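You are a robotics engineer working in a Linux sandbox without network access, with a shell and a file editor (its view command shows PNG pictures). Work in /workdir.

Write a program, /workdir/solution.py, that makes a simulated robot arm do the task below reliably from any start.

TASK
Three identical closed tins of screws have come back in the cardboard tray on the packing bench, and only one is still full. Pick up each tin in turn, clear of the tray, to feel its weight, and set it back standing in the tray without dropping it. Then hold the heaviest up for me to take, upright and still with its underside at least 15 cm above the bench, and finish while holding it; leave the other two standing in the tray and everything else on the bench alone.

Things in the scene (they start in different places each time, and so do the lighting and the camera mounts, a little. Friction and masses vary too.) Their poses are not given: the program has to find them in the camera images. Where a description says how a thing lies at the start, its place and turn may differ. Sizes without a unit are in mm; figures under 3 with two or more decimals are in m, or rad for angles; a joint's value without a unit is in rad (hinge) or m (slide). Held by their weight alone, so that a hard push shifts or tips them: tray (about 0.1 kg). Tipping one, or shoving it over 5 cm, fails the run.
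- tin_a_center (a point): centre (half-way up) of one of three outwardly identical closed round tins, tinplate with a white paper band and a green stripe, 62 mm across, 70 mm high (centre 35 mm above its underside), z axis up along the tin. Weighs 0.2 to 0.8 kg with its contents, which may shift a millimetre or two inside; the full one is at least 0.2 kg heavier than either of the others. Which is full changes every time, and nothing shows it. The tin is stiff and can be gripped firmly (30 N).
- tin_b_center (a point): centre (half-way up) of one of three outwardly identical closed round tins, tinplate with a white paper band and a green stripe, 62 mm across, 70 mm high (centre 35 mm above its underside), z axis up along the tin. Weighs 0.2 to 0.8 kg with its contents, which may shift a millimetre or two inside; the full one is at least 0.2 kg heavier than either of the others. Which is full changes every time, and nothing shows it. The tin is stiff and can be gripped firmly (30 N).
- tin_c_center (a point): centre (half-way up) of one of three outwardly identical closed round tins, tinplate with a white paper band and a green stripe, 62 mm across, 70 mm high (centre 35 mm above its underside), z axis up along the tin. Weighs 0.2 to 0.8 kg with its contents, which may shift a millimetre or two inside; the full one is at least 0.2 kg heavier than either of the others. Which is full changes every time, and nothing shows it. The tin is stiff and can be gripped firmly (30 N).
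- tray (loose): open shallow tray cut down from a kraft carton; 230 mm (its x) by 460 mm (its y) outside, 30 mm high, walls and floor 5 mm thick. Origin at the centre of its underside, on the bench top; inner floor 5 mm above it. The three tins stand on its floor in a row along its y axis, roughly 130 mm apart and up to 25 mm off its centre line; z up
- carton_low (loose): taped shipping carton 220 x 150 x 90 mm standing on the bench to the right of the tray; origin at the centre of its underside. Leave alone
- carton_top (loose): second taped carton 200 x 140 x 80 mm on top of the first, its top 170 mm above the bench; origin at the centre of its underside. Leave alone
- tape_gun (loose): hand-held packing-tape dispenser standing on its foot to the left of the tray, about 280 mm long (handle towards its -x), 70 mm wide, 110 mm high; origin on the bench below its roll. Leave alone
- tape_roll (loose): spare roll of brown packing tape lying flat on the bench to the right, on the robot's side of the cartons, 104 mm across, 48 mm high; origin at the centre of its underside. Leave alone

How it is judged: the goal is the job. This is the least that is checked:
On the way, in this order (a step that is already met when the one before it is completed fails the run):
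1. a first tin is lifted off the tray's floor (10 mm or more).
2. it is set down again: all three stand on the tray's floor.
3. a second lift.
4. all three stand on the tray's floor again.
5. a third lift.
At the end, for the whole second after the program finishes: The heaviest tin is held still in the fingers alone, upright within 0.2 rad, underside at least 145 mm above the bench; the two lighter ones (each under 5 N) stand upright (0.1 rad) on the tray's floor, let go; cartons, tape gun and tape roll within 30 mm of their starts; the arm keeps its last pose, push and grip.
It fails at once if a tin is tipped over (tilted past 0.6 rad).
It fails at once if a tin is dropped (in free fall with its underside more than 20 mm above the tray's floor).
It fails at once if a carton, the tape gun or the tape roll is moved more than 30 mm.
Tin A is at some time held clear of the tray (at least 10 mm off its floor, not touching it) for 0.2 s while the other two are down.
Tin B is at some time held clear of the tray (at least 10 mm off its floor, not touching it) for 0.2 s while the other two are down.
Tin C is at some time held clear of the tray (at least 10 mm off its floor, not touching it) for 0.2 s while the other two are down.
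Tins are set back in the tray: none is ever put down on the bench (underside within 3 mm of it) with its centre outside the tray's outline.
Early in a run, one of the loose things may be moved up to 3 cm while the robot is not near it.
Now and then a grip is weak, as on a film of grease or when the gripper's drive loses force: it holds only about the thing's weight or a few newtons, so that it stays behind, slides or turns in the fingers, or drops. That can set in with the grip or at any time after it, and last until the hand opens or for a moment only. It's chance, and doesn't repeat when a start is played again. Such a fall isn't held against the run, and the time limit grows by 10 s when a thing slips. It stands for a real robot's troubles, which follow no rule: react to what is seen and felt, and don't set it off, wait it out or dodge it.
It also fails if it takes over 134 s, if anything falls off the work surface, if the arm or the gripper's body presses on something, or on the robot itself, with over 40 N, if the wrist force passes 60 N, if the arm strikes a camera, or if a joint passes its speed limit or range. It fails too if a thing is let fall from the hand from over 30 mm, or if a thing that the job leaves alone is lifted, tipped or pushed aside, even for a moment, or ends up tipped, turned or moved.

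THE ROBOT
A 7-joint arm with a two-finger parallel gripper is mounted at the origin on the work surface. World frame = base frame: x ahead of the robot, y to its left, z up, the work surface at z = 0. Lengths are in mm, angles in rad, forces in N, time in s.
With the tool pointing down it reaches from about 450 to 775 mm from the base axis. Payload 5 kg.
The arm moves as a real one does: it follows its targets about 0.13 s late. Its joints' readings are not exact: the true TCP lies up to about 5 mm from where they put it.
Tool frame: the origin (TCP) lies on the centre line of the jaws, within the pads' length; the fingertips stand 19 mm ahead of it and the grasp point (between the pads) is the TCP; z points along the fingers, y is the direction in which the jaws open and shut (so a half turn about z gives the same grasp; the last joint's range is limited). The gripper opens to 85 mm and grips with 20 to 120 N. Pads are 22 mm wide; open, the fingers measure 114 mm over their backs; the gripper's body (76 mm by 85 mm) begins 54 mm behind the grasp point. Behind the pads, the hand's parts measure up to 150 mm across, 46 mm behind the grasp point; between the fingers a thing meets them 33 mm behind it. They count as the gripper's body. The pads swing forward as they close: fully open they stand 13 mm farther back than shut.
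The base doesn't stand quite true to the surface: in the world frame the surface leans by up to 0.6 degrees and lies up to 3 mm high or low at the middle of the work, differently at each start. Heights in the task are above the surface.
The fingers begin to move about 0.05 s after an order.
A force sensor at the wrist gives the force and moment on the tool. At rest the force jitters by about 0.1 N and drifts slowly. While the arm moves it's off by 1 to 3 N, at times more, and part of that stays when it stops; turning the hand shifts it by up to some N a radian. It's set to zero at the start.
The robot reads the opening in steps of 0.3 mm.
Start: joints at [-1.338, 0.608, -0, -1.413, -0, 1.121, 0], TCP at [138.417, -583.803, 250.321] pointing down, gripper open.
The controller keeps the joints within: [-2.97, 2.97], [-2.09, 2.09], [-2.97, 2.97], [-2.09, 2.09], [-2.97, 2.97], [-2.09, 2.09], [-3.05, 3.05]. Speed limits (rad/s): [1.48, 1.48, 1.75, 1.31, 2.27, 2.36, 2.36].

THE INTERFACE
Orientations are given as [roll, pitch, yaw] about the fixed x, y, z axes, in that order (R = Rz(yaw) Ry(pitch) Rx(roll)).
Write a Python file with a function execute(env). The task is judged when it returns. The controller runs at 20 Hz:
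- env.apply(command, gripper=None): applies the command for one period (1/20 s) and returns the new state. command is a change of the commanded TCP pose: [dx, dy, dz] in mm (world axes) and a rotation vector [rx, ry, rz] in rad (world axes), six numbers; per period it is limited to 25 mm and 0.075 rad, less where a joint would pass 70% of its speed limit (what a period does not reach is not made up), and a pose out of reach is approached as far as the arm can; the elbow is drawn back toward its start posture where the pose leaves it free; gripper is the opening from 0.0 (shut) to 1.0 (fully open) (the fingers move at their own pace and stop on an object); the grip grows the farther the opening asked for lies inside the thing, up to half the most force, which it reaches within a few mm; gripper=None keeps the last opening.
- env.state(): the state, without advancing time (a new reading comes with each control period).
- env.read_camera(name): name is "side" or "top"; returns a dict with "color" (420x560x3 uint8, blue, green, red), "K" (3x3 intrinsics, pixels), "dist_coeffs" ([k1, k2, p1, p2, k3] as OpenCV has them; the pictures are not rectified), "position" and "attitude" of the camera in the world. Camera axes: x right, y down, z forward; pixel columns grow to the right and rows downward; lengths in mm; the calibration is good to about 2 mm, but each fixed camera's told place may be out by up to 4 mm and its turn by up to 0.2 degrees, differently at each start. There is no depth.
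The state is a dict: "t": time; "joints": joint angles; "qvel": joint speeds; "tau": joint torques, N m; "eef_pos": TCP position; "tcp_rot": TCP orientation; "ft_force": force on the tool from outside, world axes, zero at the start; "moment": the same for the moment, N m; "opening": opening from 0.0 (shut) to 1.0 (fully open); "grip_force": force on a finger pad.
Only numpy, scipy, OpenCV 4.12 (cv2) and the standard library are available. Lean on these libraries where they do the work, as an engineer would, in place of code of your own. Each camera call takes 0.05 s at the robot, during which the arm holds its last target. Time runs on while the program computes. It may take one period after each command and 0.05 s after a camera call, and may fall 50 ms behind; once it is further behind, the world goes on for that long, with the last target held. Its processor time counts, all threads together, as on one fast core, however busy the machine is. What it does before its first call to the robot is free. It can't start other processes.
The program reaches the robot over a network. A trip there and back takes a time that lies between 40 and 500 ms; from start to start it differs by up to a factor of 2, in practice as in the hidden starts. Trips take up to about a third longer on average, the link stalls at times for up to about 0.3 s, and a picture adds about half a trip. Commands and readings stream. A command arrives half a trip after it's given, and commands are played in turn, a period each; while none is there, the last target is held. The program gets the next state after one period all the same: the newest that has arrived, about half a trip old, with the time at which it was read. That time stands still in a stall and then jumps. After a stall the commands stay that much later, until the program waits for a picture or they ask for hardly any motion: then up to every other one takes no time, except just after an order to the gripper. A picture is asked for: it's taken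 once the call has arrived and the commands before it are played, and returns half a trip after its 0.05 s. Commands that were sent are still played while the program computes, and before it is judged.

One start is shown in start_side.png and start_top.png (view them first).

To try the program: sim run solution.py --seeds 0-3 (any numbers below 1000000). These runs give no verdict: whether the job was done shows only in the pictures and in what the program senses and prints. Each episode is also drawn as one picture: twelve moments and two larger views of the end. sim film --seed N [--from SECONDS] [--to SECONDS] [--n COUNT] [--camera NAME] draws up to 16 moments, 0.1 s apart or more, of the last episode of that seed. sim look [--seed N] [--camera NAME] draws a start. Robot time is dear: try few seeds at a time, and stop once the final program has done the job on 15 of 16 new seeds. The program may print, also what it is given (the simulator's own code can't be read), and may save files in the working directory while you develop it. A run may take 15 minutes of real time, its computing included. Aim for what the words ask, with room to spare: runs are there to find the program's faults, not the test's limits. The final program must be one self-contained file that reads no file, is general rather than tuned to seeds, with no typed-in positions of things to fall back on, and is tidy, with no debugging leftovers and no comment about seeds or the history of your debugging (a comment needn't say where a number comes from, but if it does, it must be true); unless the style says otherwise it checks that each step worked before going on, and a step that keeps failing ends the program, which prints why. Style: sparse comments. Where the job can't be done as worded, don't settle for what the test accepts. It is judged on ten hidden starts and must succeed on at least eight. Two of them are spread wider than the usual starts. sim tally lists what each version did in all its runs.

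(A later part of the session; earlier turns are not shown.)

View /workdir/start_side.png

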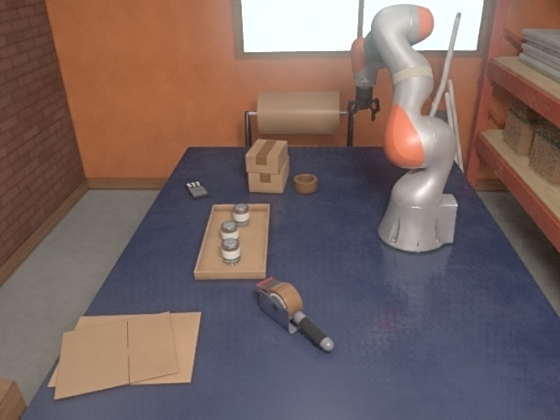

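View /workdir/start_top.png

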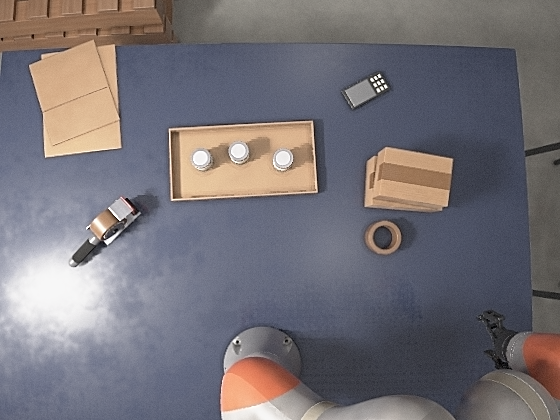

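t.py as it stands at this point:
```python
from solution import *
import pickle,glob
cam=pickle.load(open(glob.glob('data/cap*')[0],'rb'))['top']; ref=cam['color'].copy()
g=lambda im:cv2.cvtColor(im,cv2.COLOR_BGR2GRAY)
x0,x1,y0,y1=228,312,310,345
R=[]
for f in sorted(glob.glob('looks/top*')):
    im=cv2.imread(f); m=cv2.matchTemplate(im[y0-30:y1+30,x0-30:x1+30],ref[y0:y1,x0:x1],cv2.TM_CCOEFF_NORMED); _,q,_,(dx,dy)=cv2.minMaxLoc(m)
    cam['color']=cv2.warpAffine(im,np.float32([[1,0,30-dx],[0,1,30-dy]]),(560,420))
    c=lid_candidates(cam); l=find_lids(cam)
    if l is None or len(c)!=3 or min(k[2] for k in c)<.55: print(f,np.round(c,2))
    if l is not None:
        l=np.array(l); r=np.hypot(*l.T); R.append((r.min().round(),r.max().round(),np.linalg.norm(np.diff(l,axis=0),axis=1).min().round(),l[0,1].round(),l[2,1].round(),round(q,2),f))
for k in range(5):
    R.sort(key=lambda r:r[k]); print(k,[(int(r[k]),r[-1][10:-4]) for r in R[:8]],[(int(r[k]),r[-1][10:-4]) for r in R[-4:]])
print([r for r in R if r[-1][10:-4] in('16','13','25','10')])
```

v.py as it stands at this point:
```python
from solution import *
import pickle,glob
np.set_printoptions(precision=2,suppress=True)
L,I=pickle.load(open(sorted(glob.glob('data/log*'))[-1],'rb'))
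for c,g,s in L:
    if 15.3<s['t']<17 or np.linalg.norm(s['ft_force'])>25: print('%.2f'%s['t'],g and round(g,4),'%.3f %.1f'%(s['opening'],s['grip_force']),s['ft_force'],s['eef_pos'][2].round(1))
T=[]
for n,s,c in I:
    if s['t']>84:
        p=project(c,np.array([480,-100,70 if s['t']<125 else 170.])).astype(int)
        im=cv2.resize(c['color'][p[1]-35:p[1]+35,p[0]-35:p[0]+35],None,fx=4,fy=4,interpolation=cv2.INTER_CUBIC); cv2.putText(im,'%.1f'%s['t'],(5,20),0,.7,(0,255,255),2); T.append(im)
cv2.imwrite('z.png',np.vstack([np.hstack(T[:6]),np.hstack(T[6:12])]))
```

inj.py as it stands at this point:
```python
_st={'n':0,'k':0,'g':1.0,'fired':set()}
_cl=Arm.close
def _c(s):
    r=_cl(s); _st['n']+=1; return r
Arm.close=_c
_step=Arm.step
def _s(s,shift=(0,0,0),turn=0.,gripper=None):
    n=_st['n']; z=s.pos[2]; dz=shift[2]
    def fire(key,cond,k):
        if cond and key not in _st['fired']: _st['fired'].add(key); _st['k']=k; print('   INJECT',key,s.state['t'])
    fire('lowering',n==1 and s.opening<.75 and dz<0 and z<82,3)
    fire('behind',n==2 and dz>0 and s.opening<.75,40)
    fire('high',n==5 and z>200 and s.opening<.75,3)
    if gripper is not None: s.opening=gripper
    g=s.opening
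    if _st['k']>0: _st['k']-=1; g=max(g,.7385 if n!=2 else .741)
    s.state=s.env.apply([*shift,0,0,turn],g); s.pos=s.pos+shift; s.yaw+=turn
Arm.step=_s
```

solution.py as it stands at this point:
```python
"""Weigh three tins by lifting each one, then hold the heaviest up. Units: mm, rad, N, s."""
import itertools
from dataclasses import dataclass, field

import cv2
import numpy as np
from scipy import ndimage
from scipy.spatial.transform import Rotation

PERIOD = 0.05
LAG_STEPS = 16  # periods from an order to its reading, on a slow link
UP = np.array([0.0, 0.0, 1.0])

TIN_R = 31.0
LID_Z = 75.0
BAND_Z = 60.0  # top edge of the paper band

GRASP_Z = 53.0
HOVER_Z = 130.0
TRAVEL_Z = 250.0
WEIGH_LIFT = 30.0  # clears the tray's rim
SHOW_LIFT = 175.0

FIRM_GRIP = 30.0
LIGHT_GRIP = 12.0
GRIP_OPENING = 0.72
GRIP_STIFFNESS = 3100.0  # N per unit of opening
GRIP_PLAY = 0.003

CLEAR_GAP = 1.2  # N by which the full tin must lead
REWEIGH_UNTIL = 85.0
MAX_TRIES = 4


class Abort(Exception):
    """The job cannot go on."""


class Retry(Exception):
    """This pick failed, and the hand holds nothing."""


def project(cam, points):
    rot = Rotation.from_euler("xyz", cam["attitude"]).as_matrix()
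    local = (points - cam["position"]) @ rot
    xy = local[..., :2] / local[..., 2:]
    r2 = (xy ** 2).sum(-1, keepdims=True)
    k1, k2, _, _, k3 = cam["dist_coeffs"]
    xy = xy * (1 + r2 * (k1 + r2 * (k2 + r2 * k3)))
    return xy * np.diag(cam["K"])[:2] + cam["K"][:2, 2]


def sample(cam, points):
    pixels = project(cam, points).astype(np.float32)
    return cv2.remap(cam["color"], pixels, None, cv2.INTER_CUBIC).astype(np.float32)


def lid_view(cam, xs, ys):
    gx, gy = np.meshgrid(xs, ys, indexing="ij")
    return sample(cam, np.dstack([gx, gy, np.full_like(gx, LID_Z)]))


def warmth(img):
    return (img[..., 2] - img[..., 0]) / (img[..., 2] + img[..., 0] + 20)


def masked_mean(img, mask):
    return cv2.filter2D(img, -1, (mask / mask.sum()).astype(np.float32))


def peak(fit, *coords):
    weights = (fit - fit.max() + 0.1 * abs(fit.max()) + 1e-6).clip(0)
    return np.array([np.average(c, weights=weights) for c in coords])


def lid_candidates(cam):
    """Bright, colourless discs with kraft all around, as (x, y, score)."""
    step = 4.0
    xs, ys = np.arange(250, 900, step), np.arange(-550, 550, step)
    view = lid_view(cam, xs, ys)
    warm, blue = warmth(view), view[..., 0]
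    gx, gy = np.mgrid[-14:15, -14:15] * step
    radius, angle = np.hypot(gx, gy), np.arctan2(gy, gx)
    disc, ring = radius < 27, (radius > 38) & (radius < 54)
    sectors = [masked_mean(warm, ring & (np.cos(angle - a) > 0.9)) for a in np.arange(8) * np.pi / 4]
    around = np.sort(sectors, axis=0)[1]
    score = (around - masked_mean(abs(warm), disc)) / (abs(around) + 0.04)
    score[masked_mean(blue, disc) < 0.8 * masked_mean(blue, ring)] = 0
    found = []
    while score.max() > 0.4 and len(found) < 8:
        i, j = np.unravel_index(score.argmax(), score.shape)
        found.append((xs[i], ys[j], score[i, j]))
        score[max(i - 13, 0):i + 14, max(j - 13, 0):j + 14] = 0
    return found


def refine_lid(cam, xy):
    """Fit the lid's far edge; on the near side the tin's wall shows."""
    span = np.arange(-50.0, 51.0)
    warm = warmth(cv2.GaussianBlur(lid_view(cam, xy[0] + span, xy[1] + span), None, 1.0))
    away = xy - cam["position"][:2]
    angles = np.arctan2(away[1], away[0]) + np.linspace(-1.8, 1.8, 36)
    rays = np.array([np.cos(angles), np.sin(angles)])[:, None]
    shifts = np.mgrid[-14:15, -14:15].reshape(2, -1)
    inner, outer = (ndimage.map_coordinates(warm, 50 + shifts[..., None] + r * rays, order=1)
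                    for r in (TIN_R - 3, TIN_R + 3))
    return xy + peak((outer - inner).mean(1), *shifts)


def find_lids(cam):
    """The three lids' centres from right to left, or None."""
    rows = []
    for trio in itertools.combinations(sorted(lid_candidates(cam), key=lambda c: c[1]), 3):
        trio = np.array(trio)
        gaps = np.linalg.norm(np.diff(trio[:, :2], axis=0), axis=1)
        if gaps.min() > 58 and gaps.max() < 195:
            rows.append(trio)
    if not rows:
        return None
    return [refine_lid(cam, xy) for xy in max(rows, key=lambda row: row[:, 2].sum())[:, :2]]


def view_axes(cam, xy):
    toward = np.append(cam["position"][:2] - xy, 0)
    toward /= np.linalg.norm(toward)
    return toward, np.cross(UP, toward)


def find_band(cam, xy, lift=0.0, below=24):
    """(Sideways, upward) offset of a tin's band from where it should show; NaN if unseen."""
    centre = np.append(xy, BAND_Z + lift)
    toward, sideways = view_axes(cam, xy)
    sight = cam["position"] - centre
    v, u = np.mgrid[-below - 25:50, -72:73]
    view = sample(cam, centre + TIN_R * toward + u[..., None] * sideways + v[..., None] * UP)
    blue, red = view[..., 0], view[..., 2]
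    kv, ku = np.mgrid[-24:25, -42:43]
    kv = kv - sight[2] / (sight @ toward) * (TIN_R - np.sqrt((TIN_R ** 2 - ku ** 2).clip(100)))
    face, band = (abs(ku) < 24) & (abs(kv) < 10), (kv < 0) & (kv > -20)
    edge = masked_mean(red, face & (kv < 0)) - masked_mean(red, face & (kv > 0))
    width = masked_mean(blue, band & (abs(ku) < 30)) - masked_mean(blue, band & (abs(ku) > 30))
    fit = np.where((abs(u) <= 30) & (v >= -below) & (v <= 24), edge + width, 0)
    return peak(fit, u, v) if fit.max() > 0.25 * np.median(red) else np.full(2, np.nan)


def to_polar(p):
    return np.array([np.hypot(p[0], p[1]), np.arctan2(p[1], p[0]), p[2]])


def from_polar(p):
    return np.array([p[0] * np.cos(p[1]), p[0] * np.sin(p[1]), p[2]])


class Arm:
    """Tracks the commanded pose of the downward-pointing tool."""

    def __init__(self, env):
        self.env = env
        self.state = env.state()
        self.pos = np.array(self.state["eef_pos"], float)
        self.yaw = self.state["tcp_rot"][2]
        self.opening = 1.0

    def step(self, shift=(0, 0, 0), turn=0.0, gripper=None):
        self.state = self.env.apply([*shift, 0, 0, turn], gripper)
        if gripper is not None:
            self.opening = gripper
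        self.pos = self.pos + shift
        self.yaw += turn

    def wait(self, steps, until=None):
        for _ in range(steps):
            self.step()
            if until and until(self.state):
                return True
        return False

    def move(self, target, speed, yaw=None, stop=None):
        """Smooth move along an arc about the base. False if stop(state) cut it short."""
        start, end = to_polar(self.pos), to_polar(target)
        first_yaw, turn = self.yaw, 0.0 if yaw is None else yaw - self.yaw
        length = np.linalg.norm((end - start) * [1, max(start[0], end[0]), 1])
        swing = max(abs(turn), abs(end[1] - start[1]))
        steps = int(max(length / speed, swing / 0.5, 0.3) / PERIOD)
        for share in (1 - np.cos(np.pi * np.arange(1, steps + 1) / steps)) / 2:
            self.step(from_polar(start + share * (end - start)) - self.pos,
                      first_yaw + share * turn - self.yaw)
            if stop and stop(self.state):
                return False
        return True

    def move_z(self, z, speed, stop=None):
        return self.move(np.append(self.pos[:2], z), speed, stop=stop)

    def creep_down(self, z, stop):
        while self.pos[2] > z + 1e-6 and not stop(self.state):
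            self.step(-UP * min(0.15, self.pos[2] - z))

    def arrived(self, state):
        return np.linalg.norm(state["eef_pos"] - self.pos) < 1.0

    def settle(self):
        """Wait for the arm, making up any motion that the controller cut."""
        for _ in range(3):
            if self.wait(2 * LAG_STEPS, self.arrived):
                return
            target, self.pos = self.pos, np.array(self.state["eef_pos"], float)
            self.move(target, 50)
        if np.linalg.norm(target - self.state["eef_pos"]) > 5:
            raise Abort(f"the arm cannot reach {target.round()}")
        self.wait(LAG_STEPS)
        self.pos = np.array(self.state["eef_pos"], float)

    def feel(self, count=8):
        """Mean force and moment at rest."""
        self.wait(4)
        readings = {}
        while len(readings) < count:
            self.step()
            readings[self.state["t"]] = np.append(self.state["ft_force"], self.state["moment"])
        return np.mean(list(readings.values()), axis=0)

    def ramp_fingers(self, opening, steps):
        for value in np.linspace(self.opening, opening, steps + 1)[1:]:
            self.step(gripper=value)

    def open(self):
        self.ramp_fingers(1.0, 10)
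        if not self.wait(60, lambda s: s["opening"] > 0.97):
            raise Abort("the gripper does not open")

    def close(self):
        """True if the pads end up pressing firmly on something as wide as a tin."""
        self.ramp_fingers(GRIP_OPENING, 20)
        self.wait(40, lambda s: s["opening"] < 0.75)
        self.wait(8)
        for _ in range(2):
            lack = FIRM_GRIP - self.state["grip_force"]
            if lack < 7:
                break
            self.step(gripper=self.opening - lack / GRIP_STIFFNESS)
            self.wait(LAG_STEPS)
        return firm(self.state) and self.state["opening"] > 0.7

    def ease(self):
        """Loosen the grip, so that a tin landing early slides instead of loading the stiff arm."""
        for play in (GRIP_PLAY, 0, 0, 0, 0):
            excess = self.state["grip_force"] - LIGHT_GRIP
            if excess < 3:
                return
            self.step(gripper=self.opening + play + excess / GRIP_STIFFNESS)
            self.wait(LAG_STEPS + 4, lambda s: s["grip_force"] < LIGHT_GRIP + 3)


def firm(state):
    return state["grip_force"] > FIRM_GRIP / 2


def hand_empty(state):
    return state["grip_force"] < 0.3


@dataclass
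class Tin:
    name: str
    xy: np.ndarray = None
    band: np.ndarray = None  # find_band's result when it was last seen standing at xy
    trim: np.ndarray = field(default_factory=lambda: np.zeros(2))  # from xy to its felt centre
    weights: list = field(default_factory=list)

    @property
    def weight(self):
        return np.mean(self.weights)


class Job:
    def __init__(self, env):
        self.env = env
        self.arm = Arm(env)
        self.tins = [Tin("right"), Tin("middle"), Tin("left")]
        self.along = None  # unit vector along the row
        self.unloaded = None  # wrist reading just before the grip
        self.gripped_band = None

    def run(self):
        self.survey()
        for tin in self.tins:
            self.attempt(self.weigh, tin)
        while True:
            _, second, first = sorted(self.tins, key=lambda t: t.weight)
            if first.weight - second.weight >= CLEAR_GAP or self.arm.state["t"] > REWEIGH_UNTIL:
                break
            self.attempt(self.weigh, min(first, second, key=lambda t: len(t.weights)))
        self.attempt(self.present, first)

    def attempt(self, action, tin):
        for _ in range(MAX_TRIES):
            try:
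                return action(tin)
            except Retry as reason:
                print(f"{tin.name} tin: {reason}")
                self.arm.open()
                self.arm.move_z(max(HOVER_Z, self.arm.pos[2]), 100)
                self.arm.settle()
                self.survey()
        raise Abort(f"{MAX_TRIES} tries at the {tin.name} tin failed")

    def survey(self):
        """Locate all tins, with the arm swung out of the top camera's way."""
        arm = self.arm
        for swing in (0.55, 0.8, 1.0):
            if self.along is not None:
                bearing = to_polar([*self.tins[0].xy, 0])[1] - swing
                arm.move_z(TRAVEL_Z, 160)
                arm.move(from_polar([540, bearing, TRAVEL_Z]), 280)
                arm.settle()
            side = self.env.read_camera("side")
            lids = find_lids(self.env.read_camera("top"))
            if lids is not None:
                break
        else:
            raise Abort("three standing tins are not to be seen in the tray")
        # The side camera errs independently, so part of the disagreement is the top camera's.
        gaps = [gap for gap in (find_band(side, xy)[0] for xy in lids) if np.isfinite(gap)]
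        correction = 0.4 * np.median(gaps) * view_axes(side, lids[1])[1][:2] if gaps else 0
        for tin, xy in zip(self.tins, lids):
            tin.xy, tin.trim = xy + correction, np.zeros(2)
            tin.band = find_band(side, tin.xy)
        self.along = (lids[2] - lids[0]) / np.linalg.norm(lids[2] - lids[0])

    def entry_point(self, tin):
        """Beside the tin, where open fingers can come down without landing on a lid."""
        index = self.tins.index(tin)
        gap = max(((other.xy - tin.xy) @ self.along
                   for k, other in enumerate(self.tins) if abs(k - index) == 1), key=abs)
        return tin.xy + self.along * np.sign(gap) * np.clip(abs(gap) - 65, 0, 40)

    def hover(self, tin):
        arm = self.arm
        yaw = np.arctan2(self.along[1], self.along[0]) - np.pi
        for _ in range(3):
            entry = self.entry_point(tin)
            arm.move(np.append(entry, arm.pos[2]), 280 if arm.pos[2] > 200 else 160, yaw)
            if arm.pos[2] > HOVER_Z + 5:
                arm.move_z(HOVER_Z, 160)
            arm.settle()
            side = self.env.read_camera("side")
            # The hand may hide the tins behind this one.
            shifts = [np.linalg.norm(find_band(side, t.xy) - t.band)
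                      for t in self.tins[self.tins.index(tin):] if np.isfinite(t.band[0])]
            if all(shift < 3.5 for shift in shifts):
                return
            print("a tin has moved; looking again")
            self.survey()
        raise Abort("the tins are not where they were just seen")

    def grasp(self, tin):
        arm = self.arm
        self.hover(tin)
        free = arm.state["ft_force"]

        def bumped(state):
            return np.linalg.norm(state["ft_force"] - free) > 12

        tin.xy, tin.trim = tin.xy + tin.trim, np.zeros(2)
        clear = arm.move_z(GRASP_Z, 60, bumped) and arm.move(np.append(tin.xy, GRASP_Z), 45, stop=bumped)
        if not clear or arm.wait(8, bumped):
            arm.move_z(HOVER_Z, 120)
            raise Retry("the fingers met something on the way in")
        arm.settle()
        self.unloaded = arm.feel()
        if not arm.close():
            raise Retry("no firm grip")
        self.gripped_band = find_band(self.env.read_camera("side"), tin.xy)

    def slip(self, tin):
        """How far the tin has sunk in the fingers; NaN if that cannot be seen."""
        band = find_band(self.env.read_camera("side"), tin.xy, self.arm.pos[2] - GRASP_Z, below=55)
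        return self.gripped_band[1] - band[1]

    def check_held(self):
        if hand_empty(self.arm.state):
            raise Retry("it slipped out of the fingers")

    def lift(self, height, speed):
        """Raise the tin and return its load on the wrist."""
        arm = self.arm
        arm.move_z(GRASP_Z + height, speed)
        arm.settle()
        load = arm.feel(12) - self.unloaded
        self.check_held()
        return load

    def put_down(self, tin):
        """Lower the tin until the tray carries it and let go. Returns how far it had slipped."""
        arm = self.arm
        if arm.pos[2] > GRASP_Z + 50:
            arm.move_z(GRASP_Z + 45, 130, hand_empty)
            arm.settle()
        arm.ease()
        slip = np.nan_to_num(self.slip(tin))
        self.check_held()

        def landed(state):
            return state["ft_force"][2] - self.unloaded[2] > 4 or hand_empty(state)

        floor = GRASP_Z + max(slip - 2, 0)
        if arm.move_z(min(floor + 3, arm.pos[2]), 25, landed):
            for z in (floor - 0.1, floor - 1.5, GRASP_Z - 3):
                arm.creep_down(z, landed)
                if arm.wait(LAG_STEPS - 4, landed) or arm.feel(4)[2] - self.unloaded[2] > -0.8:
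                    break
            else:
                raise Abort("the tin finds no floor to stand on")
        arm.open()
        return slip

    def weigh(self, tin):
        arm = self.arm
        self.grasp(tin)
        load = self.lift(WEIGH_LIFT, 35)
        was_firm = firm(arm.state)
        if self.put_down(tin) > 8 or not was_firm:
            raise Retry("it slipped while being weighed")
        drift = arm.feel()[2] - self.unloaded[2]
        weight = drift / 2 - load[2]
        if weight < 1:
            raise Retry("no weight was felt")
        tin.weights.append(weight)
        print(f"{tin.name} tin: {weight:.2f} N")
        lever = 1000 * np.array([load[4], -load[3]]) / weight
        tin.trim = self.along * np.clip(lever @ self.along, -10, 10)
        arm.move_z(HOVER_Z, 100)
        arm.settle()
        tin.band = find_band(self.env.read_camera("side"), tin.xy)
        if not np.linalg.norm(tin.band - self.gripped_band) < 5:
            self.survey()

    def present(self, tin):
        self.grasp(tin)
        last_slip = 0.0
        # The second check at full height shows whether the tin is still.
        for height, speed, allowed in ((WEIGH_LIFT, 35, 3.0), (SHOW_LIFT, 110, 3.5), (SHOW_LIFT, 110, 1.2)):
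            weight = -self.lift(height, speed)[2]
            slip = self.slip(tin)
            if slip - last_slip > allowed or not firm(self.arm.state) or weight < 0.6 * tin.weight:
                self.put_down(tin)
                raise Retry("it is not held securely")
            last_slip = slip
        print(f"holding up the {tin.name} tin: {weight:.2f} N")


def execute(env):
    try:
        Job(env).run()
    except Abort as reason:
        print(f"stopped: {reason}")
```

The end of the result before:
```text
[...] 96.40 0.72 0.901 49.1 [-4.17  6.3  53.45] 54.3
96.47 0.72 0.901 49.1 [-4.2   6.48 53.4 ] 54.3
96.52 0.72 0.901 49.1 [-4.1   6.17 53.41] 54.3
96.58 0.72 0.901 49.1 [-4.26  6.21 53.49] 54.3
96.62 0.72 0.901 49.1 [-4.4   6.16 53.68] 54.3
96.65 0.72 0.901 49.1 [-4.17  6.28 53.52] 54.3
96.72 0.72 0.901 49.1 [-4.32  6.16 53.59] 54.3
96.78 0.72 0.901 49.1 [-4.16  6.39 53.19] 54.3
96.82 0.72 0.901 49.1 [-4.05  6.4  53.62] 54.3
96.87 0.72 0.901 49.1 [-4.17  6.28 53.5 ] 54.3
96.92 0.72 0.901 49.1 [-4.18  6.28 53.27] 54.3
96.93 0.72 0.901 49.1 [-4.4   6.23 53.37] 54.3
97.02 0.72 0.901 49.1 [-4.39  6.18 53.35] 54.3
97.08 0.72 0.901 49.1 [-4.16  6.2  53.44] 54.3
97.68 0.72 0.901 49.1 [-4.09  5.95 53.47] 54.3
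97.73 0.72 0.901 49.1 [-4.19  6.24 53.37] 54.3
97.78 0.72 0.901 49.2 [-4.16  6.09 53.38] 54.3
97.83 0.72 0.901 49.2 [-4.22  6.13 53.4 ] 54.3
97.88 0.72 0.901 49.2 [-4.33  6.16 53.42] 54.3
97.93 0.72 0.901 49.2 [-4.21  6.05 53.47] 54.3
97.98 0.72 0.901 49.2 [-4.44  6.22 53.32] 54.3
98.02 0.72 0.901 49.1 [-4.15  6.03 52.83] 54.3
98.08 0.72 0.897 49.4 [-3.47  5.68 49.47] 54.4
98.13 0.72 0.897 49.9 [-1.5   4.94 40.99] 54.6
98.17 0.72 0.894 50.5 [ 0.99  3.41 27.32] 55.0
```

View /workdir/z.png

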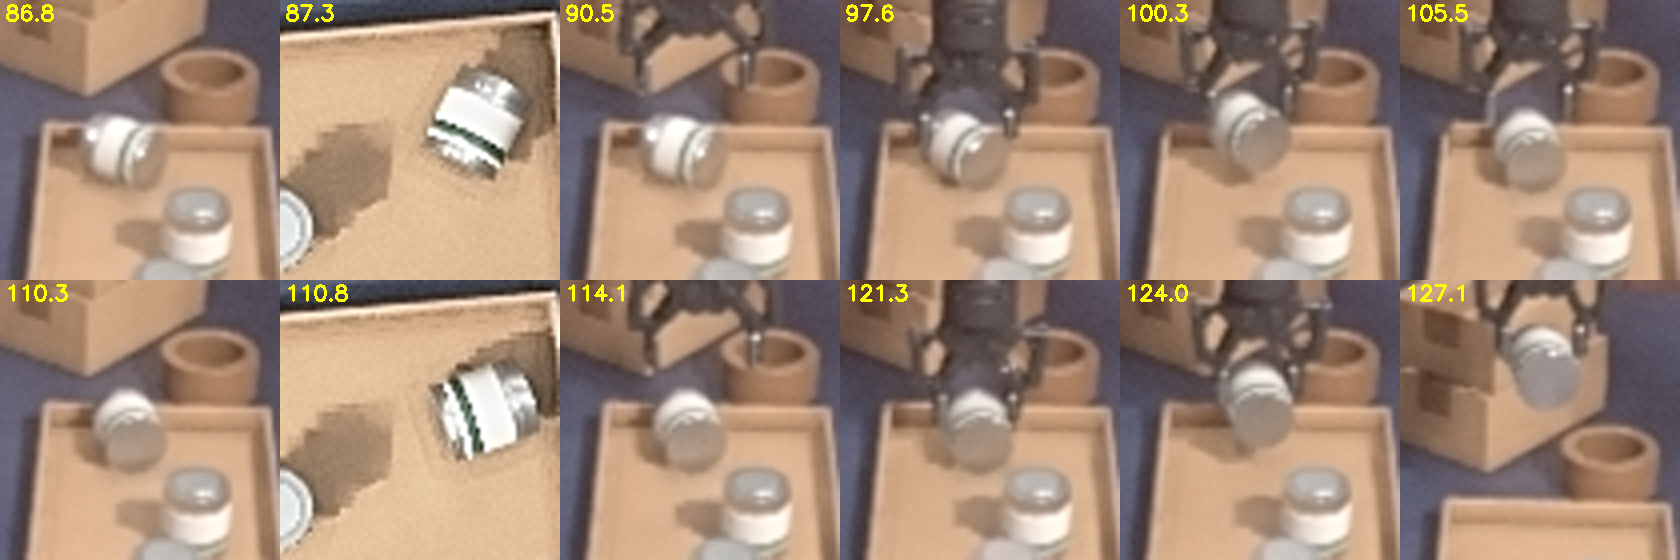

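```bash
cd /workdir; cat > t.py <<'E'
from solution import *
import pickle,glob
def m(cam,xy):
    span=np.arange(-27.,28); v=lid_view(cam,xy[0]+span,xy[1]+span); d=np.hypot(*np.meshgrid(span,span))<26
    red=v[...,2][d]; return np.percentile(red,2)/np.median(red)
cam=pickle.load(open(glob.glob('data/cap*')[0],'rb'))['top']; R=[]
for f in sorted(glob.glob('looks/top*')):
    cam['color']=cv2.imread(f); R+=[m(cam,x) for x in find_lids(cam)]
print(np.sort(R)[:10].round(2))
L,I=pickle.load(open(sorted(glob.glob('data/log*'))[-1],'rb'))
for n,s,c in I:
    if n=='top': print(s['t'],[round(m(c,x),2) for x in find_lids(c)],np.round(lid_candidates(c),2)[:,2])
E
python3 t.py
```

```text
[0.51 0.54 0.56 0.57 0.57 0.59 0.6  0.61 0.61 0.61]
0.9 [np.float32(0.85), np.float32(0.84), np.float32(0.84)] [0.78 0.76 0.76]
35.225 [np.float32(0.8), np.float32(0.81), np.float32(0.81)] [0.78 0.77 0.76]
87.35 [np.float32(0.29), np.float32(0.81), np.float32(0.8)] [0.77 0.77 0.76]
110.8417 [np.float32(0.31), np.float32(0.81), np.float32(0.82)] [0.77 0.77 0.76]
```

```bash
cd /workdir; sed -i 's/<26/<23/' t.py; python3 t.py; python3 - <<'E'
s=open('solution.py').read()
def rep(a,b):
    global s
    assert s.count(a)==1,a
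    s=s.replace(a,b)
def between(a,b,new):
    global s
    i=s.index(a); j=s.index(b,i); s=s[:i]+new+s[j:]
rep("GRIP_PLAY = 0.003\n","")
rep("def view_axes",'''def has_fallen(cam, xy):
    """A tin on its side shows its dark stripe where the plain lid should be."""
    span = np.arange(-23.0, 24.0)
    red = lid_view(cam, xy[0] + span, xy[1] + span)[..., 2][np.hypot(*np.meshgrid(span, span)) < 23]
    return np.percentile(red, 2) < 0.42 * np.median(red)


def view_axes''')
rep("    def move(self, target",'''    def look(self, camera):
        """Take a picture. It waits for all orders, so the state after it is up to date."""
        picture = self.env.read_camera(camera)
        self.state = self.env.state()
        return picture

    def catch_up(self):
        self.wait(5)
        self.look("side")

    def move(self, target''')
s=s.replace('self.env.read_camera("side"), tin.xy, self.arm','self.arm.look("side"), tin.xy, self.arm')
i=s.index("class Job"); s=s[:i]+s[i:].replace('self.env.read_camera(','arm.look(').replace("        self.env = env\n","")
between("    def settle(self)","    def feel",'''    def settle(self):
        """Wait for the arm, making up any motion that the controller cut."""
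        target = self.pos
        for _ in range(3):
            if self.wait(2 * LAG_STEPS, self.arrived):
                return
            self.catch_up()
            self.pos = np.array(self.state["eef_pos"], float)
            self.move(target, 50)
        self.catch_up()
        self.pos = np.array(self.state["eef_pos"], float)
        if np.linalg.norm(target - self.pos) > 6:
            raise Abort(f"the arm cannot reach {target.round()}")

''')
between("    def close(self)","def firm",'''    def close(self):
        """True if the pads end up pressing firmly on something as wide as a tin."""
        self.ramp_fingers(GRIP_OPENING, 20)
        self.catch_up()
        for _ in range(2):
            lack = FIRM_GRIP - self.state["grip_force"]
            if lack < 7:
                break
            self.step(gripper=self.opening - lack / GRIP_STIFFNESS)
            self.catch_up()
        return firm(self.state) and 0.7 < self.state["opening"] < 0.76

    def ease(self):
        """Loosen the grip, so that a tin landing early slides instead of loading the stiff arm."""
        for _ in range(4):
            excess = self.state["grip_force"] - LIGHT_GRIP
            if excess < 4:
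                return
            self.step(gripper=self.opening + excess / GRIP_STIFFNESS)
            self.catch_up()


''')
rep("LIGHT_GRIP = 12.0","LIGHT_GRIP = 11.0")
rep("""            lids = find_lids(arm.look("top"))
""","""            top = arm.look("top")
            lids = find_lids(top)
""")
rep("""        # The side camera errs""","""        for tin, xy in zip(self.tins, lids):
            if has_fallen(top, xy):
                raise Abort(f"the {tin.name} tin lies on its side")
        self.along = (lids[2] - lids[0]) / np.linalg.norm(lids[2] - lids[0])
        self.sideways = view_axes(side, lids[1])[1][:2]
        # The side camera errs""")
rep("0.4 * np.median(gaps) * view_axes(side, lids[1])[1][:2] if","0.4 * np.median(gaps) * self.sideways if")
rep("""            tin.band = find_band(side, tin.xy)
        self.along = (lids[2] - lids[0]) / np.linalg.norm(lids[2] - lids[0])
""","""            tin.band = find_band(side, tin.xy)
""")
rep("""        self.unloaded = None""","""        self.sideways = None  # unit vector across the side camera's view
        self.unloaded = None""")
rep("self.gripped_band = None","self.gripped_band = np.full(2, np.nan)  # find_band's result for the last tin gripped")
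rep("""        tin.xy, tin.trim = tin.xy + tin.trim, np.zeros(2)
""","""        # The last grip showed where a tin centred in the jaws appears.
        across = np.array([-self.along[1], self.along[0]])
        off_centre = np.nan_to_num(tin.band[0] - self.gripped_band[0]) / (across @ self.sideways)
        tin.xy, tin.trim = tin.xy + tin.trim + across * np.clip(off_centre, -8, 8), np.zeros(2)
""")
between("        floor = GRASP_Z + max","        arm.open()\n        return slip","""        floor = GRASP_Z + max(slip - 2, 0)
        arm.move_z(min(floor + 3, arm.pos[2]), 25, landed)
        for z in (floor - 0.1, floor - 1.5, GRASP_Z - 3, GRASP_Z - 3):
            arm.creep_down(z, landed)
            arm.catch_up()
            if arm.state["ft_force"][2] - self.unloaded[2] > -1:
                break
        else:
            raise Abort("the tin finds no floor to stand on")
""")
between("    def present(self","def execute",'''    def present(self, tin):
        arm = self.arm
        self.grasp(tin)

        def require(secure):
            if not (secure and firm(arm.state)):
                self.put_down(tin)
                raise Retry("it is not held securely")

        weight = -self.lift(WEIGH_LIFT, 35)[2]
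        require(weight > 0.6 * tin.weight and not self.slip(tin) > 4)
        arm.move_z(GRASP_Z + SHOW_LIFT, 110)
        arm.settle()
        slip = self.slip(tin)
        require(not slip > 7)
        weight = self.unloaded[2] - arm.feel()[2]
        require(weight > 0.6 * tin.weight and not self.slip(tin) - slip > 1.2)
        print(f"holding up the {tin.name} tin: {weight:.2f} N")


''')
open('solution.py','w').write(s)
E
sed -i "s/fire('high',n==5 and z>200 and s.opening<.75,3)/fire('high',n==5 and z>200 and s.opening<.75,1)/; s/g=max(g,.7385 if n!=2 else .741)/g=max(g,.7385 if n!=2 else .741)/; s/fire('behind',n==2 and dz>0 and s.opening<.75,40)/fire('lifting',n==2 and z>75 and dz>0 and s.opening<.75,3)/; s/n==5 and z>200 and s.opening<.75,1/n==5 and z>200 and s.opening<.75,2/" inj.py
cat solution.py wrap.py inj.py > dev.py; sim run dev.py --seeds 14
```

```text
[0.56 0.57 0.62 0.62 0.63 0.63 0.63 0.63 0.64 0.64]
0.9 [np.float32(0.85), np.float32(0.84), np.float32(0.87)] [0.78 0.76 0.76]
35.225 [np.float32(0.8), np.float32(0.82), np.float32(0.83)] [0.78 0.77 0.76]
87.35 [np.float32(0.33), np.float32(0.82), np.float32(0.82)] [0.77 0.77 0.76]
110.8417 [np.float32(0.33), np.float32(0.82), np.float32(0.83)] [0.77 0.77 0.76]
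seed 14: ran (114.7 s, 0.62 s of it while the program computed)
  peaks (forces smoothed over 0.04 s; joint_speed as a share of its limit): {'wrist_N': 13.11, 'joint_speed': 0.42}
  printed:
    /workdir/data/log_1799218750_437b.pkl
       band t1.0 [700.4 -35.2] 0 [-7.7  1.2]
       band t1.0 [666.1  90.6] 0 [-7.6  0.9]
       band t1.0 [648.5 222.5] 0 [-5.6  0.4]
       band t1.0 [703.3 -34.5] 0 [-4.7  1.2]
       band t1.0 [669.1  91.3] 0 [-4.6  0.9]
       band t1.0 [651.5 223.2] 0 [-2.6  0.4]
       band t6.4 [703.3 -34.5] 0 [-4.7  1.3]
       band t6.4 [669.1  91.3] 0 [-4.7  0.8]
       band t6.4 [651.5 223.2] 0 [-2.5  0.4]
       feel t9.6 z53.0 [ 0.03  0.13 -0.08] [ 5. -3. -0.] gf 0.0 op 1.002
       band t12.0 [703.3 -34.5] 0 [-4.8  1.6]
       feel t14.1 z83.0 [-0.34  0.34 -3.81] [11. -9.  8.] gf 38.0 op 0.727
       ease 1.7s gf 11.2 cmd 0.7343
       band t16.4 [703.3 -34.5] 30 [-4.4  0.6]
       INJECT lowering 16.5417
       feel t20.9 z52.9 [-0.08 -0.   -0.13] [ 5. -6.  1.] gf 0.0 op 1.002
    right tin: 3.70 N
       band t22.7 [703.3 -34.5] 0 [-5.1  1.2]
       band t24.9 [669.1  91.3] 0 [-4.5  0.8]
       band t24.9 [651.5 223.2] 0 [-2.5  0.5]
       feel t28.0 z53.0 [ 0.15  0.29 -0.1 ] [2. 1. 3.] gf 0.0 op 1.002
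       band t30.4 [668.9  91.2] 0 [-4.6  1.2]
       INJECT lifting 31.0333
       feel t32.5 z83.0 [ 0.15  0.34 -6.72] [7. 5. 7.] gf 13.4 op 0.723
       ease 0.0s gf 13.4 cmd 0.7200
       band t33.1 [668.9  91.2] 30 [ -5.8 -26.3]
    middle tin: it slipped while being weighed
       band t42.0 [700.4 -35.2] 0 [-7.9  1.1]
       band t42.0 [667.6  91. ] 0 [-8.   0.8]
       band t42.0 [648.5 222.3] 0 [-5.8  0.3]
       band t42.0 [703.5 -34.5] 0 [-4.8  1.1]
       band t42.0 [670.7  91.7] 0 [-4.9  0.8]
       band t42.0 [651.6 223.1] 0 [-2.7  0.3]
       band t46.0 [670.7  91.7] 0 [-4.9  0.7]
       band t46.0 [651.6 223.1] 0 [-2.5  0.4]
       feel t49.1 z53.0 [ 0.42  0.25 -0.2 ] [8. 1. 2.] gf 0.0 op 1.002
       band t52.3 [671.   91.8] 0 [-4.6  1.1]
       feel t54.5 z83.0 [ 0.05  0.17 -7.21] [9. 5. 4.] gf 29.0 op 0.723
       ease 1.8s gf 8.7 cmd 0.7268
       band t56.8 [671.   91.8] 30 [-4.3  0.6]
       feel t61.2 z52.9 [-0.1   0.07  0.  ] [ 5. -5.  2.] gf 0.0 op 1.002
    middle tin: 7.12 N
       band t63.0 [671.   91.8] 0 [-5.8  0.7]
       band t64.7 [651.6 223.1] 0 [-2.5  0.4]
       feel t67.9 z53.0 [-0.11  0.27 -0.11] [7. 3. 4.] gf 0.0 op 1.002
       band t70.3 [649.7 222.7] 0 [-4.4  1.5]
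       feel t72.4 z83.0 [ 0.03  0.14 -3.55] [ 9. -4.  7.] gf 24.4 op 0.723
       ease 1.8s gf 9.7 cmd 0.7280
       band t74.7 [649.7 222.7] 30 [-4.2  0.5]
       feel t79.2 z52.9 [-0.04  0.04 -0.22] [5. 2. 0.] gf 0.0 op 1.002
    left tin: 3.38 N
       band t81.1 [649.7 222.7] 0 [-4.5  0.4]
       band t82.8 [671.   91.8] 0 [-5.8  0.8]
       band t82.8 [649.7 222.7] 0 [-4.4  0.4]
       feel t86.2 z53.0 [0.16 0.11 0.2 ] [ 8. -4.  3.] gf 0.0 op 1.002
    middle tin: no firm grip
       band t96.3 [700.4 -35.3] 0 [-7.9  1.1]
       band t96.3 [670.4  91.9] 0 [-7.5  0.9]
       band t96.3 [648.5 222.4] 0 [-5.7  0.3]
       band t96.3 [703.3 -34.6] 0 [-4.9  1.1]
       band t96.3 [673.3  92.5] 0 [-4.6  0.9]
       band t96.3 [651.4 223.1] 0 [-2.8  0.3]
       band t100.3 [673.3  92.5] 0 [-4.6  0.9]
       band t100.3 [651.4 223.1] 0 [-2.6  0.4]
       feel t103.5 z53.0 [-0.13  0.02 -0.18] [6. 3. 5.] gf 0.0 op 1.002
       band t106.8 [673.4  92.6] 0 [-4.4  1.2]
       feel t108.9 z83.0 [-0.14 -0.12 -6.79] [12. -5.  0.] gf 29.5 op 0.723
       band t109.5 [673.4  92.6] 30 [-4.3  0.3]
       band t111.9 [673.4  92.6] 175 [-6.8 -1.2]
       feel t112.5 z228.0 [-0.    0.28 -7.13] [ 9. -3.  5.] gf 29.5 op 0.723
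       band t113.1 [673.4  92.6] 175 [-6.7 -1.2]
    holding up the middle tin: 6.95 N
seed 14 drawn, picture: /workdir/pics/film_9_14.png
1 run
```

```bash
cd /workdir; cat > v.py <<'E'
import numpy as np,sys
import pickle,glob
np.set_printoptions(precision=2,suppress=True)
L,I=pickle.load(open(sorted(glob.glob('data/log*'))[-1],'rb'))
for c,g,s in L:
    if 87<s['t']<90.5 or 56.8<s['t']<60 and round(s['t']*20)%3==0: print('%.2f'%s['t'],g and round(g,4),'%.3f %.1f'%(s['opening'],s['grip_force']),s['ft_force'],s['eef_pos'][2].round(1))
E
python3 v.py
```

```text
56.84 0.7268 0.727 8.7 [ 0.03  0.11 -7.22] 82.7
56.99 0.7268 0.727 8.7 [-0.2   0.18 -7.19] 82.7
57.17 0.7268 0.727 8.7 [-0.18  0.09 -6.96] 82.7
57.32 0.7268 0.727 8.7 [ 0.07  0.2  -6.96] 82.4
57.44 0.7268 0.727 8.7 [-0.12  0.32 -5.96] 80.9
57.62 0.7268 0.727 8.7 [ 0.37  0.04 -6.2 ] 76.6
57.75 0.7268 0.727 8.7 [-0.65 -0.25 -6.36] 71.9
57.89 0.7268 0.727 8.7 [-0.45 -0.35 -6.73] 66.3
58.04 0.7268 0.727 8.7 [ 0.74 -0.39 -6.73] 61.0
58.21 0.7268 0.727 8.7 [ 0.26  0.12 -6.88] 57.1
58.37 0.7268 0.727 8.7 [ 0.45  0.42 -6.55] 55.7
58.51 0.7268 0.727 8.7 [-0.04  0.33 -6.7 ] 55.2
58.65 0.7268 0.727 8.7 [ 0.24  0.21 -6.76] 54.8
58.82 0.7268 0.727 8.7 [ 0.16 -0.02 -6.75] 54.3
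58.96 0.7268 0.727 8.7 [ 0.11  0.08 -6.57] 53.9
59.12 0.7268 0.727 8.7 [ 0.04 -0.04 -6.6 ] 53.4
59.86 0.7815 0.727 9.8 [-2.66 -0.44  6.3 ] 53.1
87.03 0.748 0.869 0.0 [ 0.34 -0.19 -0.1 ] 53.0
87.10 0.734 0.849 0.0 [ 0.15  0.05 -0.11] 53.0
87.15 0.72 0.835 0.0 [ 0.18  0.03 -0.01] 53.0
87.18 0.72 0.824 0.0 [ 0.32 -0.06  0.03] 53.0
87.22 0.72 0.817 0.0 [0.27 0.09 0.11] 53.0
87.30 0.72 0.793 0.0 [ 0.31  0.09 -0.09] 53.0
87.34 0.72 0.779 0.0 [ 0.16  0.14 -0.  ] 53.0
87.39 0.72 0.765 0.5 [-0.18 -0.13  1.03] 53.0
88.03 0.717 0.723 20.7 [-2.11 -0.1   5.39] 53.2
88.09 0.717 0.723 20.7 [-2.03  0.07  5.25] 53.2
88.13 0.717 0.723 20.7 [-2.01 -0.17  5.35] 53.2
88.19 0.717 0.723 20.7 [-2.18 -0.2   5.19] 53.2
88.24 0.717 0.723 20.7 [-2.11  0.08  5.33] 53.2
88.28 0.717 0.723 20.7 [-2.05 -0.06  5.31] 53.2
88.95 0.7081 0.727 2.5 [-1.13  0.05  0.1 ] 53.0
89.00 0.7081 0.727 2.5 [-1.31  0.18 -0.01] 53.0
89.03 0.7081 0.727 2.5 [-1.12  0.14  0.09] 53.0
89.10 0.7081 0.727 2.4 [-1.31  0.07 -0.01] 53.0
89.14 0.7081 0.727 2.4 [-1.26  0.17 -0.08] 53.0
89.17 0.7081 0.727 2.4 [-1.27  0.07  0.17] 53.0
89.83 0.7373 0.727 2.4 [-1.29  0.03  0.08] 53.0
89.87 0.7665 0.727 2.4 [-1.12  0.    0.07] 53.0
89.91 0.7957 0.727 2.4 [-1.2   0.14 -0.03] 53.0
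89.97 0.8249 0.727 2.4 [-1.37  0.12 -0.04] 53.0
90.02 0.8541 0.727 2.4 [-1.24  0.2   0.09] 53.0
90.08 0.8832 0.727 2.4 [-1.31  0.14 -0.  ] 53.0
90.12 0.9124 0.727 2.4 [-1.21  0.24  0.09] 53.0
90.17 0.9416 0.727 2.4 [-1.37  0.13  0.05] 53.0
90.22 0.9708 0.744 0.0 [-0.09  0.3   0.37] 53.0
90.26 1.0 0.765 0.0 [0.11 0.32 0.19] 53.0
90.32 1.0 0.793 0.0 [0.17 0.33 0.42] 53.0
90.38 1.0 0.831 0.0 [-0.04  0.11  0.32] 53.0
90.42 1.0 0.859 0.0 [-0.02  0.22  0.37] 53.0
90.47 1.0 0.883 0.0 [0.16 0.37 0.19] 53.0
```

```bash
cd /workdir; python3 - <<'E'
s=open('solution.py').read()
def rep(a,b):
    global s
    assert s.count(a)==1,a
    s=s.replace(a,b)
rep("        self.opening = 1.0\n","        self.opening = 1.0\n        self.pictures = {}  # those taken since the last order\n")
rep("        if gripper is not None:\n","        self.pictures.clear()\n        if gripper is not None:\n")
rep("""        picture = self.env.read_camera(camera)
        self.state = self.env.state()
        return picture
""","""        if camera not in self.pictures:
            self.pictures[camera] = self.env.read_camera(camera)
            self.state = self.env.state()
        return self.pictures[camera]
""")
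rep("""            if lids is not None:
                break
""","""            if lids is not None:
                break
            arm.wait(10)
""")
rep("""        arm.move_z(GRASP_Z + SHOW_LIFT, 110)
""","""        require(arm.move_z(GRASP_Z + SHOW_LIFT, 110, lambda s: not firm(s)))
""")
rep("        def require(secure):","        # An unseen band (NaN) leaves the verdict to the forces.\n        def require(secure):")
open('solution.py','w').write(s)
E
sed -n '/^class Arm/,$p' solution.py; sim run solution.py --seeds 1000-1003
```

```text
class Arm:
    """Tracks the commanded pose of the downward-pointing tool."""

    def __init__(self, env):
        self.env = env
        self.state = env.state()
        self.pos = np.array(self.state["eef_pos"], float)
        self.yaw = self.state["tcp_rot"][2]
        self.opening = 1.0
        self.pictures = {}  # those taken since the last order

    def step(self, shift=(0, 0, 0), turn=0.0, gripper=None):
        self.state = self.env.apply([*shift, 0, 0, turn], gripper)
        self.pictures.clear()
        if gripper is not None:
            self.opening = gripper
        self.pos = self.pos + shift
        self.yaw += turn

    def wait(self, steps, until=None):
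        for _ in range(steps):
            self.step()
            if until and until(self.state):
                return True
        return False

    def look(self, camera):
        """Take a picture. It waits for all orders, so the state after it is up to date."""
        if camera not in self.pictures:
            self.pictures[camera] = self.env.read_camera(camera)
            self.state = self.env.state()
        return self.pictures[camera]

    def catch_up(self):
        self.wait(5)
        self.look("side")

    def move(self, target, speed, yaw=None, stop=None):
        """Smooth move along an arc about the base. False if stop(state) cut it short."""
        start, end = to_polar(self.pos), to_polar(target)
        first_yaw, turn = self.yaw, 0.0 if yaw is None else yaw - self.yaw
        length = np.linalg.norm((end - start) * [1, max(start[0], end[0]), 1])
        swing = max(abs(turn), abs(end[1] - start[1]))
        steps = int(max(length / speed, swing / 0.5, 0.3) / PERIOD)
        for share in (1 - np.cos(np.pi * np.arange(1, steps + 1) / steps)) / 2:
            self.step(from_polar(start + share * (end - start)) - self.pos,
                      first_yaw + share * turn - self.yaw)
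            if stop and stop(self.state):
                return False
        return True

    def move_z(self, z, speed, stop=None):
        return self.move(np.append(self.pos[:2], z), speed, stop=stop)

    def creep_down(self, z, stop):
        while self.pos[2] > z + 1e-6 and not stop(self.state):
            self.step(-UP * min(0.15, self.pos[2] - z))

    def arrived(self, state):
        return np.linalg.norm(state["eef_pos"] - self.pos) < 1.0

    def settle(self):
        """Wait for the arm, making up any motion that the controller cut."""
        target = self.pos
        for _ in range(3):
            if self.wait(2 * LAG_STEPS, self.arrived):
                return
            self.catch_up()
            self.pos = np.array(self.state["eef_pos"], float)
            self.move(target, 50)
        self.catch_up()
        self.pos = np.array(self.state["eef_pos"], float)
        if np.linalg.norm(target - self.pos) > 6:
            raise Abort(f"the arm cannot reach {target.round()}")

    def feel(self, count=8):
        """Mean force and moment at rest."""
        self.wait(4)
        readings = {}
        while len(readings) < count:
            self.step()
            readings[self.state["t"]] = np.append(self.state["ft_force"], self.state["moment"])
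        return np.mean(list(readings.values()), axis=0)

    def ramp_fingers(self, opening, steps):
        for value in np.linspace(self.opening, opening, steps + 1)[1:]:
            self.step(gripper=value)

    def open(self):
        self.ramp_fingers(1.0, 10)
        if not self.wait(60, lambda s: s["opening"] > 0.97):
            raise Abort("the gripper does not open")

    def close(self):
        """True if the pads end up pressing firmly on something as wide as a tin."""
        self.ramp_fingers(GRIP_OPENING, 20)
        self.catch_up()
        for _ in range(2):
            lack = FIRM_GRIP - self.state["grip_force"]
            if lack < 7:
                break
            self.step(gripper=self.opening - lack / GRIP_STIFFNESS)
            self.catch_up()
        return firm(self.state) and 0.7 < self.state["opening"] < 0.76

    def ease(self):
        """Loosen the grip, so that a tin landing early slides instead of loading the stiff arm."""
        for _ in range(4):
            excess = self.state["grip_force"] - LIGHT_GRIP
            if excess < 4:
                return
            self.step(gripper=self.opening + excess / GRIP_STIFFNESS)
            self.catch_up()


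def firm(state):
    return state["grip_force"] > FIRM_GRIP / 2


def hand_empty(state):
    return state["grip_force"] < 0.3


@dataclass
class Tin:
    name: str
    xy: np.ndarray = None
    band: np.ndarray = None  # find_band's result when it was last seen standing at xy
    trim: np.ndarray = field(default_factory=lambda: np.zeros(2))  # from xy to its felt centre
    weights: list = field(default_factory=list)

    @property
    def weight(self):
        return np.mean(self.weights)


class Job:
    def __init__(self, env):
        self.arm = Arm(env)
        self.tins = [Tin("right"), Tin("middle"), Tin("left")]
        self.along = None  # unit vector along the row
        self.sideways = None  # unit vector across the side camera's view
        self.unloaded = None  # wrist reading just before the grip
        self.gripped_band = np.full(2, np.nan)  # find_band's result for the last tin gripped

    def run(self):
        self.survey()
        for tin in self.tins:
            self.attempt(self.weigh, tin)
        while True:
            _, second, first = sorted(self.tins, key=lambda t: t.weight)
            if first.weight - second.weight >= CLEAR_GAP or self.arm.state["t"] > REWEIGH_UNTIL:
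                break
            self.attempt(self.weigh, min(first, second, key=lambda t: len(t.weights)))
        self.attempt(self.present, first)

    def attempt(self, action, tin):
        for _ in range(MAX_TRIES):
            try:
                return action(tin)
            except Retry as reason:
                print(f"{tin.name} tin: {reason}")
                self.arm.open()
                self.arm.move_z(max(HOVER_Z, self.arm.pos[2]), 100)
                self.arm.settle()
                self.survey()
        raise Abort(f"{MAX_TRIES} tries at the {tin.name} tin failed")

    def survey(self):
        """Locate all tins, with the arm swung out of the top camera's way."""
        arm = self.arm
        for swing in (0.55, 0.8, 1.0):
            if self.along is not None:
                bearing = to_polar([*self.tins[0].xy, 0])[1] - swing
                arm.move_z(TRAVEL_Z, 160)
                arm.move(from_polar([540, bearing, TRAVEL_Z]), 280)
                arm.settle()
            side = arm.look("side")
            top = arm.look("top")
            lids = find_lids(top)
            if lids is not None:
                break
            arm.wait(10)
        else:
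            raise Abort("three standing tins are not to be seen in the tray")
        for tin, xy in zip(self.tins, lids):
            if has_fallen(top, xy):
                raise Abort(f"the {tin.name} tin lies on its side")
        self.along = (lids[2] - lids[0]) / np.linalg.norm(lids[2] - lids[0])
        self.sideways = view_axes(side, lids[1])[1][:2]
        # The side camera errs independently, so part of the disagreement is the top camera's.
        gaps = [gap for gap in (find_band(side, xy)[0] for xy in lids) if np.isfinite(gap)]
        correction = 0.4 * np.median(gaps) * self.sideways if gaps else 0
        for tin, xy in zip(self.tins, lids):
            tin.xy, tin.trim = xy + correction, np.zeros(2)
            tin.band = find_band(side, tin.xy)

    def entry_point(self, tin):
        """Beside the tin, where open fingers can come down without landing on a lid."""
        index = self.tins.index(tin)
        gap = max(((other.xy - tin.xy) @ self.along
                   for k, other in enumerate(self.tins) if abs(k - index) == 1), key=abs)
        return tin.xy + self.along * np.sign(gap) * np.clip(abs(gap) - 65, 0, 40)

    def hover(self, tin):
        arm = self.arm
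        yaw = np.arctan2(self.along[1], self.along[0]) - np.pi
        for _ in range(3):
            entry = self.entry_point(tin)
            arm.move(np.append(entry, arm.pos[2]), 280 if arm.pos[2] > 200 else 160, yaw)
            if arm.pos[2] > HOVER_Z + 5:
                arm.move_z(HOVER_Z, 160)
            arm.settle()
            side = arm.look("side")
            # The hand may hide the tins behind this one.
            shifts = [np.linalg.norm(find_band(side, t.xy) - t.band)
                      for t in self.tins[self.tins.index(tin):] if np.isfinite(t.band[0])]
            if all(shift < 3.5 for shift in shifts):
                return
            print("a tin has moved; looking again")
            self.survey()
        raise Abort("the tins are not where they were just seen")

    def grasp(self, tin):
        arm = self.arm
        self.hover(tin)
        free = arm.state["ft_force"]

        def bumped(state):
            return np.linalg.norm(state["ft_force"] - free) > 12

        # The last grip showed where a tin centred in the jaws appears.
        across = np.array([-self.along[1], self.along[0]])
        off_centre = np.nan_to_num(tin.band[0] - self.gripped_band[0]) / (across @ self.sideways)
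        tin.xy, tin.trim = tin.xy + tin.trim + across * np.clip(off_centre, -8, 8), np.zeros(2)
        clear = arm.move_z(GRASP_Z, 60, bumped) and arm.move(np.append(tin.xy, GRASP_Z), 45, stop=bumped)
        if not clear or arm.wait(8, bumped):
            arm.move_z(HOVER_Z, 120)
            raise Retry("the fingers met something on the way in")
        arm.settle()
        self.unloaded = arm.feel()
        if not arm.close():
            raise Retry("no firm grip")
        self.gripped_band = find_band(arm.look("side"), tin.xy)

    def slip(self, tin):
        """How far the tin has sunk in the fingers; NaN if that cannot be seen."""
        band = find_band(self.arm.look("side"), tin.xy, self.arm.pos[2] - GRASP_Z, below=55)
        return self.gripped_band[1] - band[1]

    def check_held(self):
        if hand_empty(self.arm.state):
            raise Retry("it slipped out of the fingers")

    def lift(self, height, speed):
        """Raise the tin and return its load on the wrist."""
        arm = self.arm
        arm.move_z(GRASP_Z + height, speed)
        arm.settle()
        load = arm.feel(12) - self.unloaded
        self.check_held()
        return load

    def put_down(self, tin):
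        """Lower the tin until the tray carries it and let go. Returns how far it had slipped."""
        arm = self.arm
        if arm.pos[2] > GRASP_Z + 50:
            arm.move_z(GRASP_Z + 45, 130, hand_empty)
            arm.settle()
        arm.ease()
        slip = np.nan_to_num(self.slip(tin))
        self.check_held()

        def landed(state):
            return state["ft_force"][2] - self.unloaded[2] > 4 or hand_empty(state)

        floor = GRASP_Z + max(slip - 2, 0)
        arm.move_z(min(floor + 3, arm.pos[2]), 25, landed)
        for z in (floor - 0.1, floor - 1.5, GRASP_Z - 3, GRASP_Z - 3):
            arm.creep_down(z, landed)
            arm.catch_up()
            if arm.state["ft_force"][2] - self.unloaded[2] > -1:
                break
        else:
            raise Abort("the tin finds no floor to stand on")
        arm.open()
        return slip

    def weigh(self, tin):
        arm = self.arm
        self.grasp(tin)
        load = self.lift(WEIGH_LIFT, 35)
        was_firm = firm(arm.state)
        if self.put_down(tin) > 8 or not was_firm:
            raise Retry("it slipped while being weighed")
        drift = arm.feel()[2] - self.unloaded[2]
        weight = drift / 2 - load[2]
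        if weight < 1:
            raise Retry("no weight was felt")
        tin.weights.append(weight)
        print(f"{tin.name} tin: {weight:.2f} N")
        lever = 1000 * np.array([load[4], -load[3]]) / weight
        tin.trim = self.along * np.clip(lever @ self.along, -10, 10)
        arm.move_z(HOVER_Z, 100)
        arm.settle()
        tin.band = find_band(arm.look("side"), tin.xy)
        if not np.linalg.norm(tin.band - self.gripped_band) < 5:
            self.survey()

    def present(self, tin):
        arm = self.arm
        self.grasp(tin)

        # An unseen band (NaN) leaves the verdict to the forces.
        def require(secure):
            if not (secure and firm(arm.state)):
                self.put_down(tin)
                raise Retry("it is not held securely")

        weight = -self.lift(WEIGH_LIFT, 35)[2]
        require(weight > 0.6 * tin.weight and not self.slip(tin) > 4)
        require(arm.move_z(GRASP_Z + SHOW_LIFT, 110, lambda s: not firm(s)))
        arm.settle()
        slip = self.slip(tin)
        require(not slip > 7)
        weight = self.unloaded[2] - arm.feel()[2]
        require(weight > 0.6 * tin.weight and not self.slip(tin) - slip > 1.2)
        print(f"holding up the {tin.name} tin: {weight:.2f} N")


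def execute(env):
    try:
        Job(env).run()
    except Abort as reason:
        print(f"stopped: {reason}")
seed 1000: ran (86.53 s, 0.42 s of it while the program computed)
  peaks (forces smoothed over 0.04 s; joint_speed as a share of its limit): {'wrist_N': 17.47, 'joint_speed': 0.48}
  printed:
    right tin: 2.51 N
    middle tin: 1.99 N
    left tin: 7.14 N
    left tin: no firm grip
    holding up the left tin: 6.78 N
seed 1001: ran (77.89 s, 0.25 s of it while the program computed)
  peaks (forces smoothed over 0.04 s; joint_speed as a share of its limit): {'wrist_N': 10.55, 'joint_speed': 0.47}
  printed:
    right tin: 7.52 N
    middle tin: 3.26 N
    left tin: 2.93 N
    holding up the right tin: 7.49 N
seed 1002: ran (81.99 s, 0.43 s of it while the program computed)
  peaks (forces smoothed over 0.04 s; joint_speed as a share of its limit): {'wrist_N': 15.44, 'joint_speed': 0.47}
  printed:
    right tin: 6.66 N
    middle tin: no firm grip
    middle tin: 3.79 N
    left tin: 3.46 N
    holding up the right tin: 7.15 N
seed 1003: ran (66.15 s, 0.38 s of it while the program computed)
  peaks (forces smoothed over 0.04 s; joint_speed as a share of its limit): {'wrist_N': 23.52, 'joint_speed': 0.48}
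  printed:
    right tin: 2.99 N
    middle tin: 3.36 N
    left tin: 8.13 N
    holding up the left tin: 7.74 N
seed 1000 drawn, picture: /workdir/pics/film_13_1000.png
seed 1001 drawn, picture: /workdir/pics/film_13_1001.png
seed 1002 drawn, picture: /workdir/pics/film_13_1002.png
seed 1003 drawn, picture: /workdir/pics/film_13_1003.png
4 run
```

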